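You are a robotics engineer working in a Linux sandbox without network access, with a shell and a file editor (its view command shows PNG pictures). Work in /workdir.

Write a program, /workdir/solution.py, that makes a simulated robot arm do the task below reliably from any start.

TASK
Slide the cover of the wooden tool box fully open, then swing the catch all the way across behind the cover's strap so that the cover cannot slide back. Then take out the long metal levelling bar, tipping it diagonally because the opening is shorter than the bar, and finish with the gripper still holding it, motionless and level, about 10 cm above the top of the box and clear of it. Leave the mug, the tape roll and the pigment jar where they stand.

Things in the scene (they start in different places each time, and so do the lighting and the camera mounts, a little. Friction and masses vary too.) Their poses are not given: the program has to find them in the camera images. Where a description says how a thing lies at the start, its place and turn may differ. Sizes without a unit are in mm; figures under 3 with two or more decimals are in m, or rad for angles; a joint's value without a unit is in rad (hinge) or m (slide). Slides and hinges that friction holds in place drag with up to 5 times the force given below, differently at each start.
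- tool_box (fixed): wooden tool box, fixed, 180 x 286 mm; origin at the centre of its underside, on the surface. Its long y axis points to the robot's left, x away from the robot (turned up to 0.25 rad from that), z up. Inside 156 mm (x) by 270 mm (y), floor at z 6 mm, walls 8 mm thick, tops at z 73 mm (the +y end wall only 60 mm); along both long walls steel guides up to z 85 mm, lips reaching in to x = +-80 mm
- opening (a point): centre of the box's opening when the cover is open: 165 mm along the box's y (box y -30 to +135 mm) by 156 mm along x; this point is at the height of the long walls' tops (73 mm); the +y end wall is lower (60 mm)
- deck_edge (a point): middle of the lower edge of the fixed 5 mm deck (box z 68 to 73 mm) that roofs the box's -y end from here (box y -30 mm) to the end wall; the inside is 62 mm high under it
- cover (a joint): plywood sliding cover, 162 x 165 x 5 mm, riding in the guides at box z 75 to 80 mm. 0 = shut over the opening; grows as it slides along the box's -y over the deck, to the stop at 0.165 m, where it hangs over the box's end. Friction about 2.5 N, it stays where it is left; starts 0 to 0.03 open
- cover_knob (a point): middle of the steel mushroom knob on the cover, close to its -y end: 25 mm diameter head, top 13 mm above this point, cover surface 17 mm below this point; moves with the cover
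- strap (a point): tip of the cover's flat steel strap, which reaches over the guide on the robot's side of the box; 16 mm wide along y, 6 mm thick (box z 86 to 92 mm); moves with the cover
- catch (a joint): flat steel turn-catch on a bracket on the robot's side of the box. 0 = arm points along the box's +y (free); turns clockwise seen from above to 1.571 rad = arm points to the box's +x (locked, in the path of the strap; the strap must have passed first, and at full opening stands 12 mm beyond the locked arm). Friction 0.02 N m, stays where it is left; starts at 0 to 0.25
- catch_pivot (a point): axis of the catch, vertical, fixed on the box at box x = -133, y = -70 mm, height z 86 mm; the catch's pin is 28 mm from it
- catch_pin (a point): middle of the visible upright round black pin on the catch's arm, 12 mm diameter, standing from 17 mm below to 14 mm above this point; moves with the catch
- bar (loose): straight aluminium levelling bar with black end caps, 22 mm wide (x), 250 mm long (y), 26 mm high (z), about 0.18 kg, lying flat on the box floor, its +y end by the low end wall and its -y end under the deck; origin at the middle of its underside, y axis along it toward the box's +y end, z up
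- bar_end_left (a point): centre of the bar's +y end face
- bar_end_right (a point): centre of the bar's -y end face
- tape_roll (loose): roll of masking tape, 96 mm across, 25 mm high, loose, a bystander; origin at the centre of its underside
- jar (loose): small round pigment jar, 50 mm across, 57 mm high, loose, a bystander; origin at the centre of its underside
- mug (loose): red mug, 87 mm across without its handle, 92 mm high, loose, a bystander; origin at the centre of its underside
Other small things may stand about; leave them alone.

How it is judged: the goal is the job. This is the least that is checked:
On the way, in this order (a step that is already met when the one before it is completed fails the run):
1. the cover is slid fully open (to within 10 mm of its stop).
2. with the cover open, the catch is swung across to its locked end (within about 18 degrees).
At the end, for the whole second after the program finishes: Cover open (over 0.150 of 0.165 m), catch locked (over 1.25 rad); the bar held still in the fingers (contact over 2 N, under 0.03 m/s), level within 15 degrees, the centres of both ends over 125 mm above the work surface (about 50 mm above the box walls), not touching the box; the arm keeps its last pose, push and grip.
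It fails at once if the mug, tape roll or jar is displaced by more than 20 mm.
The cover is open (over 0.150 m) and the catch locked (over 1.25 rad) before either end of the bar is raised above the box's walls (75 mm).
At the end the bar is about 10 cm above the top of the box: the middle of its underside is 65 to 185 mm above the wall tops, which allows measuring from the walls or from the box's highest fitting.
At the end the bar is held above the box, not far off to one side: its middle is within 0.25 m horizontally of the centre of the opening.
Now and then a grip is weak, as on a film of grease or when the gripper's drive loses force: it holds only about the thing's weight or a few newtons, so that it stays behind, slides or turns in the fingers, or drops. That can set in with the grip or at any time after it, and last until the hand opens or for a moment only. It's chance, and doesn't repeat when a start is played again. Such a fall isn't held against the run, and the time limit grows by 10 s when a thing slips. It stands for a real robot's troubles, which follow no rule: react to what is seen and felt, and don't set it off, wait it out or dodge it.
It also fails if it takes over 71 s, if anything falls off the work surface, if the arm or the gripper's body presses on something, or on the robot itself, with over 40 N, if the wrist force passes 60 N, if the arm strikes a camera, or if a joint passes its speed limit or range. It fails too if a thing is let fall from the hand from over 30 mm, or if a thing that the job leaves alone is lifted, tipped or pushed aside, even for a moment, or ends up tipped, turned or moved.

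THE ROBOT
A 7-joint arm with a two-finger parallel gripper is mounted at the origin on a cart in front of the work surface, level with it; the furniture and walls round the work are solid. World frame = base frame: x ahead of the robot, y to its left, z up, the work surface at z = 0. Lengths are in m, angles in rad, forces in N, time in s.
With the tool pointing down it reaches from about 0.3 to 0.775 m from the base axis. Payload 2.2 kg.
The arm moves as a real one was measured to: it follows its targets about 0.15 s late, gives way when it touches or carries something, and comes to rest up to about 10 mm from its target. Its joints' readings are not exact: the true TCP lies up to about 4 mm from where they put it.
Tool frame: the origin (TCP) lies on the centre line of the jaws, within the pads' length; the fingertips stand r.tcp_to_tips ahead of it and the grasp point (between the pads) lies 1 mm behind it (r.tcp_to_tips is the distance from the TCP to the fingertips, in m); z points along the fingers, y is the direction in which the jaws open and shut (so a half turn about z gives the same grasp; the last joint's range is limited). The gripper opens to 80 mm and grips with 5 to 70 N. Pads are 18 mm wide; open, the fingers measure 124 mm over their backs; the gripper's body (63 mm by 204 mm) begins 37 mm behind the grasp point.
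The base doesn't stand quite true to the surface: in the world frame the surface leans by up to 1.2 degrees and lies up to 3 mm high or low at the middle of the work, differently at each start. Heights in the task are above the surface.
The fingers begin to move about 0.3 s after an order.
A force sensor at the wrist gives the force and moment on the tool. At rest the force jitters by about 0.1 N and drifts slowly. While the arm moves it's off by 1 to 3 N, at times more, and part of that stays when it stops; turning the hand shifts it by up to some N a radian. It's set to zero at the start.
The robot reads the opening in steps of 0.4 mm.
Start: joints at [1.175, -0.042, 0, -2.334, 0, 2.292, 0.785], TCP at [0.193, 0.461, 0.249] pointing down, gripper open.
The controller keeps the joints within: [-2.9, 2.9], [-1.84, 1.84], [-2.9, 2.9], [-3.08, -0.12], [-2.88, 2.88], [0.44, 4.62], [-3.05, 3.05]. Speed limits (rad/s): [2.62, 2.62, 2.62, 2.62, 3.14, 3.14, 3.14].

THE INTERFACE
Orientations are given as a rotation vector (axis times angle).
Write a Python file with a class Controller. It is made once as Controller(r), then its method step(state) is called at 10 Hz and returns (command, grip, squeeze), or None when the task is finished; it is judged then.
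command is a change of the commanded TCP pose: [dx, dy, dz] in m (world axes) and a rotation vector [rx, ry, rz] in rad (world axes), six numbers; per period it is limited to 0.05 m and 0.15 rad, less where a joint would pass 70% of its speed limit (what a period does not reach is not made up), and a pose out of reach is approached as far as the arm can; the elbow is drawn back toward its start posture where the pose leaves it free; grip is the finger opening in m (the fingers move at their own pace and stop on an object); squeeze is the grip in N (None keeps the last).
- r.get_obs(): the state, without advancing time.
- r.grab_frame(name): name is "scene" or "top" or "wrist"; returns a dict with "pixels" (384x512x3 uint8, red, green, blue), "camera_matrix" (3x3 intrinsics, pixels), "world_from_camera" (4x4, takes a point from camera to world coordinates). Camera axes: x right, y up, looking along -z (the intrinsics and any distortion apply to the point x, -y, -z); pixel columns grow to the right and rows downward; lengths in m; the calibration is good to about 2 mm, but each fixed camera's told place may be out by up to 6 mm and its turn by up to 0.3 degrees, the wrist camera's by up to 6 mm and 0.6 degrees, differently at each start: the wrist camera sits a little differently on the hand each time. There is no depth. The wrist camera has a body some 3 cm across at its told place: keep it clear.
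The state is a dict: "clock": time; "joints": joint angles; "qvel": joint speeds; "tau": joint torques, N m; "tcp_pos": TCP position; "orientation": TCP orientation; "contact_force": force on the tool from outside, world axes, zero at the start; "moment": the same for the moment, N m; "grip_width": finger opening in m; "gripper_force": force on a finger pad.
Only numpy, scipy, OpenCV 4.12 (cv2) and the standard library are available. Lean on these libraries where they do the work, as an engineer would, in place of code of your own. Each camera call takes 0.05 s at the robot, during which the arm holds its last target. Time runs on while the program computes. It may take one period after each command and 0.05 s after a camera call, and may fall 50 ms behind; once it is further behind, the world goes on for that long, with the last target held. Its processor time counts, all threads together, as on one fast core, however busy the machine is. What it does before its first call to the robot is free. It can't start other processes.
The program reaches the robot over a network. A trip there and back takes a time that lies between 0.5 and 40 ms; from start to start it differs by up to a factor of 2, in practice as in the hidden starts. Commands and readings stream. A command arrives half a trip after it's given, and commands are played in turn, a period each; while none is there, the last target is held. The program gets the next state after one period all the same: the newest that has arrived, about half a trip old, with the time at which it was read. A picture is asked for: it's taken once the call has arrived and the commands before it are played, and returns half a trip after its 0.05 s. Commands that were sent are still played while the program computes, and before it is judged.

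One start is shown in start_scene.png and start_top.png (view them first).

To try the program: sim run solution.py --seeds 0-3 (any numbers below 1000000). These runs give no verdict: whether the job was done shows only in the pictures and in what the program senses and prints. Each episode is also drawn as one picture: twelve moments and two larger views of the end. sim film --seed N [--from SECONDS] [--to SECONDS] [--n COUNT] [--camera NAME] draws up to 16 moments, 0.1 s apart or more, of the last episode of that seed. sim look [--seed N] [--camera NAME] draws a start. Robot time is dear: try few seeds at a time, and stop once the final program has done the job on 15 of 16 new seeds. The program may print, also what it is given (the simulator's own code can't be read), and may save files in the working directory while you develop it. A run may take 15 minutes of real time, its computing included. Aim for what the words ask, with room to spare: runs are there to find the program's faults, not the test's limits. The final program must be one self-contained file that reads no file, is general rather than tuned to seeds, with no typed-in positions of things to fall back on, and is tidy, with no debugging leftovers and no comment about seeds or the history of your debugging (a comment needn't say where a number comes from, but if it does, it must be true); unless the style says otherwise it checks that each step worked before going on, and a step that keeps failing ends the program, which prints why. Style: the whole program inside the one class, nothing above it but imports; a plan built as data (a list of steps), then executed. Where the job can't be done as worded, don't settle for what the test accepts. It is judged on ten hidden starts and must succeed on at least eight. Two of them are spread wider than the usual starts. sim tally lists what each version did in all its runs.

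View /workdir/start_scene.png

View /workdir/start_top.png

```bash
cd /workdir; ls -la; sim --help; sim run --help; sim look --help; sim film --help; nproc; python3 -V; python3 -c "import cv2,scipy,numpy;print(cv2.__version__,scipy.__version__,numpy.__version__)"; pip list 2>/dev/null
```

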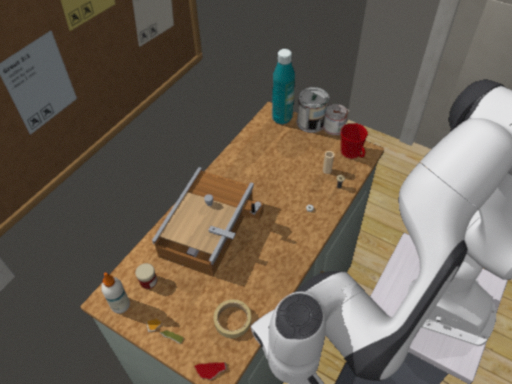

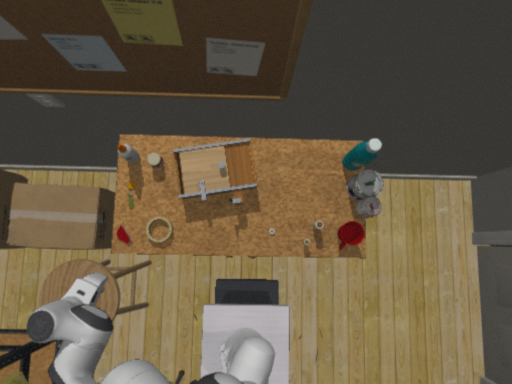

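```text
total 576
drwxr-xr-x  3 agent agent   4096 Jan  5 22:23 .
drwxr-xr-x 23 root  root    4096 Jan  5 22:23 ..
drwxr-xr-x  2 agent agent   4096 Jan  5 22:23 pics
-rw-r--r--  1 agent agent 291701 Jan  1  1970 start_scene.png
-rw-r--r--  1 agent agent 280047 Jan  1  1970 start_top.png
usage: sim [-h] {run,look,film,tally} ...

positional arguments:
  {run,look,film,tally}

options:
  -h, --help            show this help message and exit
usage: sim run [-h] [--seeds SEEDS] [--film] program

positional arguments:
  program

options:
  -h, --help     show this help message and exit
  --seeds SEEDS
  --film
usage: sim look [-h] [--seed SEED] [--camera CAMERA]

options:
  -h, --help       show this help message and exit
  --seed SEED
  --camera CAMERA
usage: sim film [-h] [--seed SEED] [--from START] [--to STOP] [--n N]
                [--camera CAMERA]

options:
  -h, --help       show this help message and exit
  --seed SEED
  --from START
  --to STOP
  --n N
  --camera CAMERA
4
Python 3.13.15
4.12.0 1.16.1 2.3.5
```

```bash
cd /workdir; for s in 1 2 3; do sim look --seed $s; done; sim look --seed 1 --camera wrist; sim look --seed 1 --camera top; ls -la pics; sim tally; python3 -c "import matplotlib"; python3 -c "import mujoco"
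```

```text
picture: /workdir/pics/look_1.png
picture: /workdir/pics/look_2.png
picture: /workdir/pics/look_3.png
picture: /workdir/pics/look_4.png
picture: /workdir/pics/look_5.png
total 1436
drwxr-xr-x 2 agent agent   4096 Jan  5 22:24 .
drwxr-xr-x 3 agent agent   4096 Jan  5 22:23 ..
-rw-r--r-- 1 agent agent 292204 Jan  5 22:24 look_1.png
-rw-r--r-- 1 agent agent 295559 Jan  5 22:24 look_2.png
-rw-r--r-- 1 agent agent 294677 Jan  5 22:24 look_3.png
-rw-r--r-- 1 agent agent 290039 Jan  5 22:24 look_4.png
-rw-r--r-- 1 agent agent 281641 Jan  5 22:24 look_5.png
no runs yet
Traceback (most recent call last):
  File "<string>", line 1, in <module>
    import matplotlib
ModuleNotFoundError: No module named 'matplotlib'
```

```bash
cd /workdir; python3 -c "
import cv2,numpy as np
I=[cv2.imread(f'pics/look_{i}.png') for i in (1,2,3,4,5)]
I.append(cv2.resize(cv2.imread('start_scene.png')[160:288,130:301],(512,384),interpolation=cv2.INTER_CUBIC))
cv2.imwrite('m.png',np.vstack([np.hstack(I[:3]),np.hstack(I[3:])]))"
```

View /workdir/m.png

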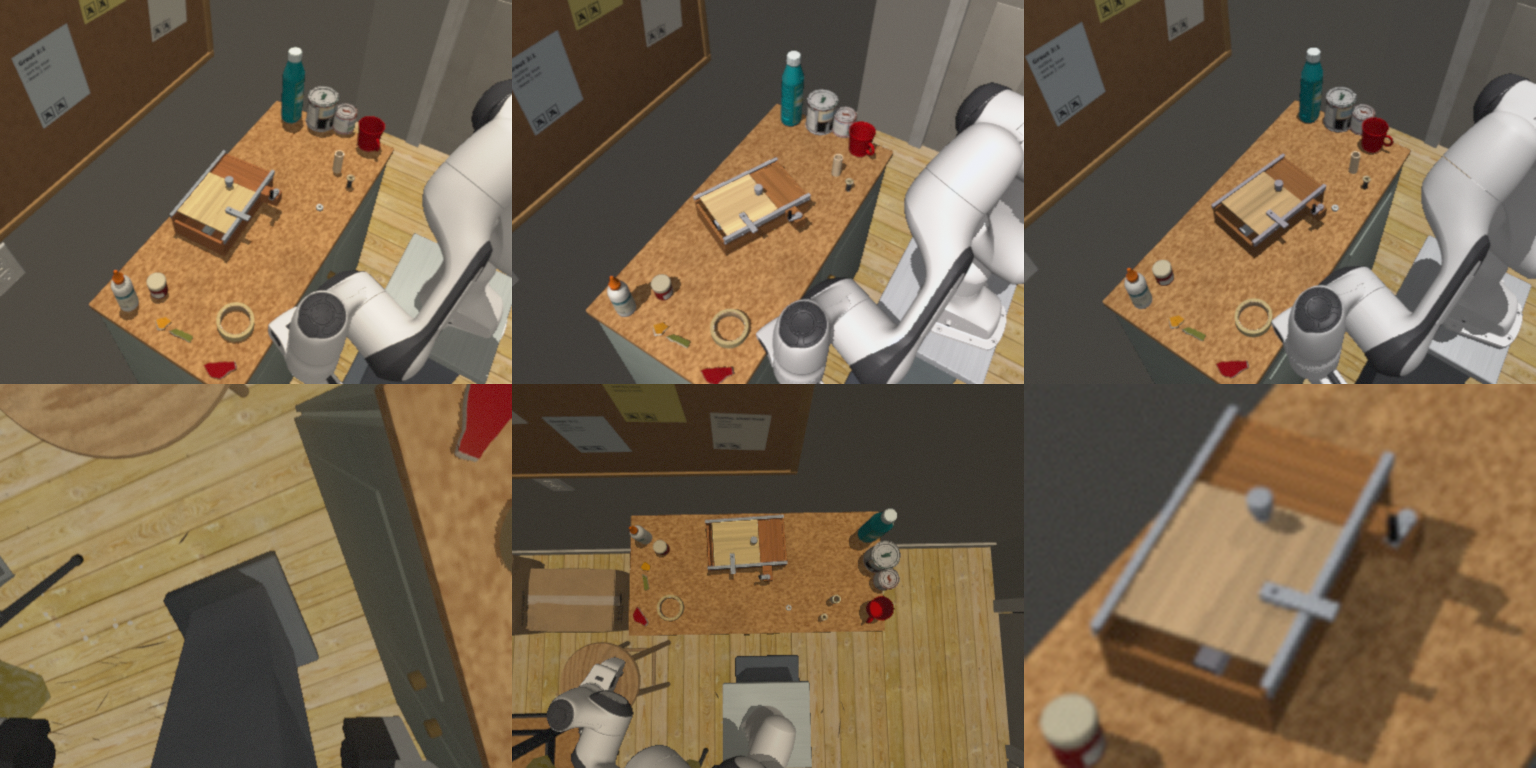

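```bash
cd /workdir; mkdir -p d; cat > probe.py <<'E'
import numpy as np, cv2, pickle, time
from scipy.spatial.transform import Rotation as R
class Controller:
    def __init__(s,r):
        s.r=r; s.g=s.run(); s.tag=str(int(time.time()*10)%1000000); s.fr=[]
        print('tips',r.tcp_to_tips,[a for a in dir(r) if not a.startswith('_')], s.tag)
    def step(s,st):
        s.st=st
        return next(s.g,None)
    def snap(s,n):
        f=s.r.grab_frame(n); f['name']=n; f['st']=s.st; s.fr.append(f)
        pickle.dump(s.fr,open(f'd/p{s.tag}.pkl','wb'))
        return f
    def go(s,p,yaw,n):
        Rt=R.from_euler('z',yaw)*R.from_euler('x',np.pi)
        d=np.r_[np.array(p)-s.p,(Rt*s.R.inv()).as_rotvec()]
        u=np.linspace(0,1,n+1); u=np.diff(3*u*u-2*u**3)
        for k in u: yield d*k,0.08,20
        s.p=np.array(p); s.R=Rt
        for k in range(7):
            yield np.zeros(6),0.08,20
            print(round(s.st['clock'],2),np.round((s.st['tcp_pos']-s.p)*1e3,1),np.round((R.from_rotvec(s.st['orientation'])*Rt.inv()).as_rotvec(),4),np.round(s.st['contact_force'],2))
    def run(s):
        print(s.st); s.p=np.array(s.st['tcp_pos']); s.R=R.from_rotvec(s.st['orientation'])
        for n in ('top','scene','wrist'):
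            f=s.snap(n); print({k:v for k,v in f.items() if k not in('pixels','st')})
        T=np.eye(4);T[:3,:3]=s.R.as_matrix();T[:3,3]=s.p
        print(np.round(np.linalg.inv(T)@f['world_from_camera'],4))
        yield from s.go([0.55,0.03,0.32],np.pi/2,22); s.snap('wrist');s.snap('scene');s.snap('top')
        yield from s.go([0.5,0.05,0.3],0,18); s.snap('wrist');s.snap('scene')
        yield from s.go([0.45,0.0,0.18],0,10); s.snap('wrist');s.snap('scene')
E
sim run probe.py --seeds 0-1; ls d pics
```

```text
seed 0: ran (9.13 s)
  peaks (forces smoothed over 0.04 s; joint_speed as a share of its limit): {'wrist_N': 1.17, 'joint_speed': 0.42}
  printed:
    tips 0.008 ['Unreachable', 'get_obs', 'grab_frame', 'tcp_to_tips'] 878983
    {'clock': 0.0, 'joints': array([ 1.17489119e+00, -4.26309693e-02,  1.17171664e-04, -2.33730403e+00,
           -1.00861383e-07,  2.29222671e+00,  7.85416959e-01]), 'qvel': array([-0.00324429, -0.00085066, -0.00265506,  0.00044899,  0.00149313,
            0.00516033,  0.00052583]), 'tau': array([ -0.12631491, -27.21117533,  -0.16658348,  21.24539833,
             0.47063125,   2.44411327,   0.04124699]), 'tcp_pos': array([0.19230152, 0.46022962, 0.24830586]), 'orientation': array([ 2.61371525,  1.740558  , -0.00319258]), 'contact_force': array([0., 0., 0.]), 'moment': array([-0.00160423, -0.00103768, -0.00241302]), 'gripper_force': 0.0, 'grip_width': 0.080514}
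    {'camera_matrix': array([[368.62729539,   0.        , 259.2512505 ],
           [  0.        , 368.62729539, 190.18953448],
           [  0.        ,   0.        ,   1.        ]]), 'world_from_camera': array([[ 0.0026371 ,  0.99105594, -0.133421  ,  0.39408431],
           [-0.99995539,  0.00140334, -0.00934034, -0.01677503],
           [-0.00906957,  0.13343968,  0.99101544,  1.39619467],
           [ 0.        ,  0.        ,  0.        ,  1.        ]]), 'name': 'top'}
    {'camera_matrix': array([[498.79386398,   0.        , 260.69762724],
           [  0.        , 498.79386398, 187.58128846],
           [  0.        ,   0.        ,   1.        ]]), 'world_from_camera': array([[-0.87247656,  0.36769128, -0.32185056,  0.07304645],
           [-0.48820509, -0.68418054,  0.54180511,  0.74320552],
           [-0.02098687,  0.62984134,  0.77644024,  1.20142972],
           [ 0.        ,  0.        ,  0.        ,  1.        ]]), 'name': 'scene'}
    {'camera_matrix': array([[416.34032006,   0.        , 252.5044043 ],
           [  0.        , 416.34032006, 192.89666364],
           [  0.        ,   0.        ,   1.        ]]), 'world_from_camera': array([[ 9.22611585e-01,  3.57463398e-01,  1.44940614e-01,
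             2.34518197e-01],
           [-3.85729147e-01,  8.55916431e-01,  3.44412672e-01,
             5.30073136e-01],
           [-9.42129280e-04, -3.73666941e-01,  9.27562467e-01,
             3.32961776e-01],
           [ 0.00000000e+00,  0.00000000e+00,  0.00000000e+00,
             1.00000000e+00]]), 'name': 'wrist'}
    [[-2.000e-04  9.285e-01  3.714e-01  8.050e-02]
     [ 1.000e+00 -2.000e-04  9.000e-04  1.200e-02]
     [ 9.000e-04  3.714e-01 -9.285e-01 -8.490e-02]
     [ 0.000e+00  0.000e+00  0.000e+00  1.000e+00]]
    2.51 [-3.9 -0.9 -0.6] [-0.0055 -0.0287 -0.0221] [-1.17 -1.17 -0.74]
    2.61 [-1.3 -1.8 -0.9] [-0.0071 -0.0247 -0.0162] [-0.48 -0.43 -0.31]
    2.71 [-1.  -0.1 -1.1] [-0.0083 -0.0221 -0.0125] [-0.97  0.45 -0.43]
    2.81 [-1.1  0.9 -1. ] [-0.0084 -0.0211 -0.0107] [-0.94  0.35 -0.01]
    2.91 [-1.1  0.6 -0.9] [-0.0083 -0.0208 -0.0109] [-0.84 -0.28 -0.04]
    3.01 [-1.1  0.1 -0.9] [-0.0083 -0.0207 -0.0112] [-1.   -0.19  0.19]
    3.11 [-1.1  0.  -0.9] [-0.0083 -0.0207 -0.0112] [-0.66  0.44 -0.01]
    5.22 [ 1.5  2.1 -2.5] [0.0044 0.0298 0.0466] [ 2.36 -2.2  -0.21]
    5.33 [ 1.   2.  -2.6] [0.0039 0.029  0.0254] [ 1.87 -1.63 -0.52]
    5.42 [ 0.9  1.7 -2.5] [0.0035 0.0283 0.0167] [ 1.74 -1.68 -0.22]
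    5.53 [ 0.9  1.6 -2.5] [0.0031 0.0281 0.0132] [ 1.82 -1.99 -0.01]
    5.62 [ 1.   1.5 -2.5] [0.0027 0.0279 0.012 ] [ 1.78 -1.46  0.02]
    5.72 [ 1.   1.5 -2.5] [0.0023 0.0278 0.0116] [ 1.88 -1.79  0.07]
    5.83 [ 0.9  1.5 -2.5] [0.0019 0.0278 0.0115] [ 1.9  -1.81 -0.12]
    7.08 [-3.5  3.5  2.1] [ 0.0007  0.0269 -0.0175] [ 1.46 -2.02 -0.26]
    7.17 [-3.9  2.4 -0.1] [ 0.0005  0.0234 -0.0166] [ 1.39 -1.54 -0.5 ]
    7.28 [-3.3  2.3  0.2] [ 0.0006  0.0205 -0.016 ] [ 1.98 -1.74 -0.17]
    7.38 [-3.1  2.3  0.2] [ 0.0006  0.0197 -0.0158] [ 2.35 -1.64 -0.11]
    7.47 [-3.1  2.1  0.2] [ 0.0006  0.0195 -0.0157] [ 1.96 -1.66 -0.21]
    7.58 [-3.1  2.   0.2] [ 0.0005  0.0195 -0.0157] [ 1.97 -1.64 -0.06]
    7.67 [-3.1  2.   0.3] [ 0.0003  0.0195 -0.0155] [ 1.87 -1.71  0.03]
seed 1: ran (9.07 s)
  peaks (forces smoothed over 0.04 s; joint_speed as a share of its limit): {'wrist_N': 1.15, 'joint_speed': 0.42}
  printed:
    tips 0.008 ['Unreachable', 'get_obs', 'grab_frame', 'tcp_to_tips'] 878981
    {'clock': 0.0, 'joints': array([ 1.17490159e+00, -4.26120735e-02,  1.02028050e-04, -2.33730444e+00,
            2.88810088e-06,  2.29225190e+00,  7.85395725e-01]), 'qvel': array([-0.00277936,  0.00020734,  0.00388801,  0.00319463,  0.00215448,
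            0.00245585,  0.00152863]), 'tau': array([ -0.42032144, -26.81315513,  -0.46461381,  21.43580066,
             0.48517047,   2.47599494,   0.04076473]), 'tcp_pos': array([0.19230474, 0.46023213, 0.24829846]), 'orientation': array([ 2.61370735,  1.74058015, -0.00318744]), 'contact_force': array([0., 0., 0.]), 'moment': array([ 0.00238119, -0.00544806,  0.00161186]), 'gripper_force': 0.0, 'grip_width': 0.080514}
    {'camera_matrix': array([[368.62729539,   0.        , 259.2512505 ],
           [  0.        , 368.62729539, 190.18953448],
           [  0.        ,   0.        ,   1.        ]]), 'world_from_camera': array([[-0.01911759,  0.99549567, -0.09285952,  0.41639721],
           [-0.9997993 , -0.01847823,  0.00774022, -0.01040172],
           [ 0.00598948,  0.09298886,  0.99564913,  1.39127557],
           [ 0.        ,  0.        ,  0.        ,  1.        ]]), 'name': 'top'}
    {'camera_matrix': array([[498.79386398,   0.        , 260.69762724],
           [  0.        , 498.79386398, 187.58128846],
           [  0.        ,   0.        ,   1.        ]]), 'world_from_camera': array([[-0.84658991,  0.41835265, -0.32903888,  0.10861003],
           [-0.53213488, -0.65267606,  0.53930181,  0.77622561],
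           [ 0.01086254,  0.63166053,  0.775169  ,  1.19930524],
           [ 0.        ,  0.        ,  0.        ,  1.        ]]), 'name': 'scene'}
    {'camera_matrix': array([[416.34032006,   0.        , 252.5044043 ],
           [  0.        , 416.34032006, 192.89666364],
           [  0.        ,   0.        ,   1.        ]]), 'world_from_camera': array([[ 9.22611689e-01,  3.57462913e-01,  1.44941151e-01,
             2.34522197e-01],
           [-3.85728900e-01,  8.55915775e-01,  3.44414579e-01,
             5.30073824e-01],
           [-9.41978512e-04, -3.73668907e-01,  9.27561675e-01,
             3.32958995e-01],
           [ 0.00000000e+00,  0.00000000e+00,  0.00000000e+00,
             1.00000000e+00]]), 'name': 'wrist'}
    [[-2.000e-04  9.285e-01  3.714e-01  8.050e-02]
     [ 1.000e+00 -2.000e-04  1.000e-03  1.200e-02]
     [ 9.000e-04  3.714e-01 -9.285e-01 -8.490e-02]
     [ 0.000e+00  0.000e+00  0.000e+00  1.000e+00]]
    2.49 [-3.5 -1.1 -0.6] [-0.0057 -0.0284 -0.0215] [1.14 0.27 0.12]
    2.59 [-1.2 -1.7 -0.9] [-0.0073 -0.0244 -0.0159] [ 0.76  0.73 -0.04]
    2.69 [-1.  -0.  -1.1] [-0.0084 -0.022  -0.0123] [0.46 0.54 0.09]
    2.79 [-1.1  0.9 -1. ] [-0.0084 -0.0211 -0.0107] [0.34 0.67 0.06]
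    2.89 [-1.1  0.5 -0.9] [-0.0084 -0.0208 -0.0109] [0.22 0.53 0.23]
    2.99 [-1.1  0.1 -0.9] [-0.0083 -0.0207 -0.0112] [ 0.11  0.35 -0.01]
    3.09 [-1.1  0.  -0.9] [-0.0083 -0.0207 -0.0113] [0.27 0.72 0.  ]
    5.19 [ 1.4  2.1 -2.5] [0.0044 0.0297 0.044 ] [-1.64 -0.2   0.77]
    5.29 [ 0.9  2.  -2.5] [0.0039 0.0288 0.0243] [-2.02 -0.24 -0.04]
    5.39 [ 0.9  1.7 -2.5] [0.0035 0.0283 0.0162] [-1.9  -0.07 -0.26]
    5.49 [ 0.9  1.5 -2.5] [0.0031 0.028  0.0131] [-1.34 -0.13 -0.11]
    5.59 [ 0.9  1.5 -2.5] [0.0027 0.0279 0.0119] [-1.48  0.02 -0.01]
    5.69 [ 0.9  1.5 -2.5] [0.0023 0.0278 0.0116] [-1.71 -0.26  0.09]
    5.79 [ 0.9  1.5 -2.4] [0.0019 0.0277 0.0115] [-1.73 -0.18 -0.12]
    7.03 [-3.7  3.3  1.7] [ 0.0007  0.0267 -0.0174] [-2.39 -0.38 -0.51]
    7.12 [-3.9  2.4 -0.1] [ 0.0005  0.0232 -0.0165] [-2.16  0.18  0.2 ]
    7.22 [-3.3  2.3  0.2] [ 0.0006  0.0204 -0.016 ] [-1.72 -0.34 -0.16]
    7.33 [-3.1  2.3  0.2] [ 0.0006  0.0197 -0.0158] [-1.71 -0.18  0.07]
    7.42 [-3.1  2.1  0.2] [ 0.0006  0.0196 -0.0158] [-2.03 -0.22 -0.01]
    7.53 [-3.1  2.   0.2] [ 0.0005  0.0195 -0.0157] [-1.89  0.02 -0.21]
    7.62 [-3.1  2.   0.2] [ 0.0003  0.0195 -0.0156] [-1.69  0.19 -0.04]
seed 0 drawn, picture: /workdir/pics/film_2_0.png
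seed 1 drawn, picture: /workdir/pics/film_2_1.png
2 run
d:
p878981.pkl
p878983.pkl

pics:
film_2_0.png
film_2_1.png
look_1.png
look_2.png
look_3.png
look_4.png
look_5.png
```

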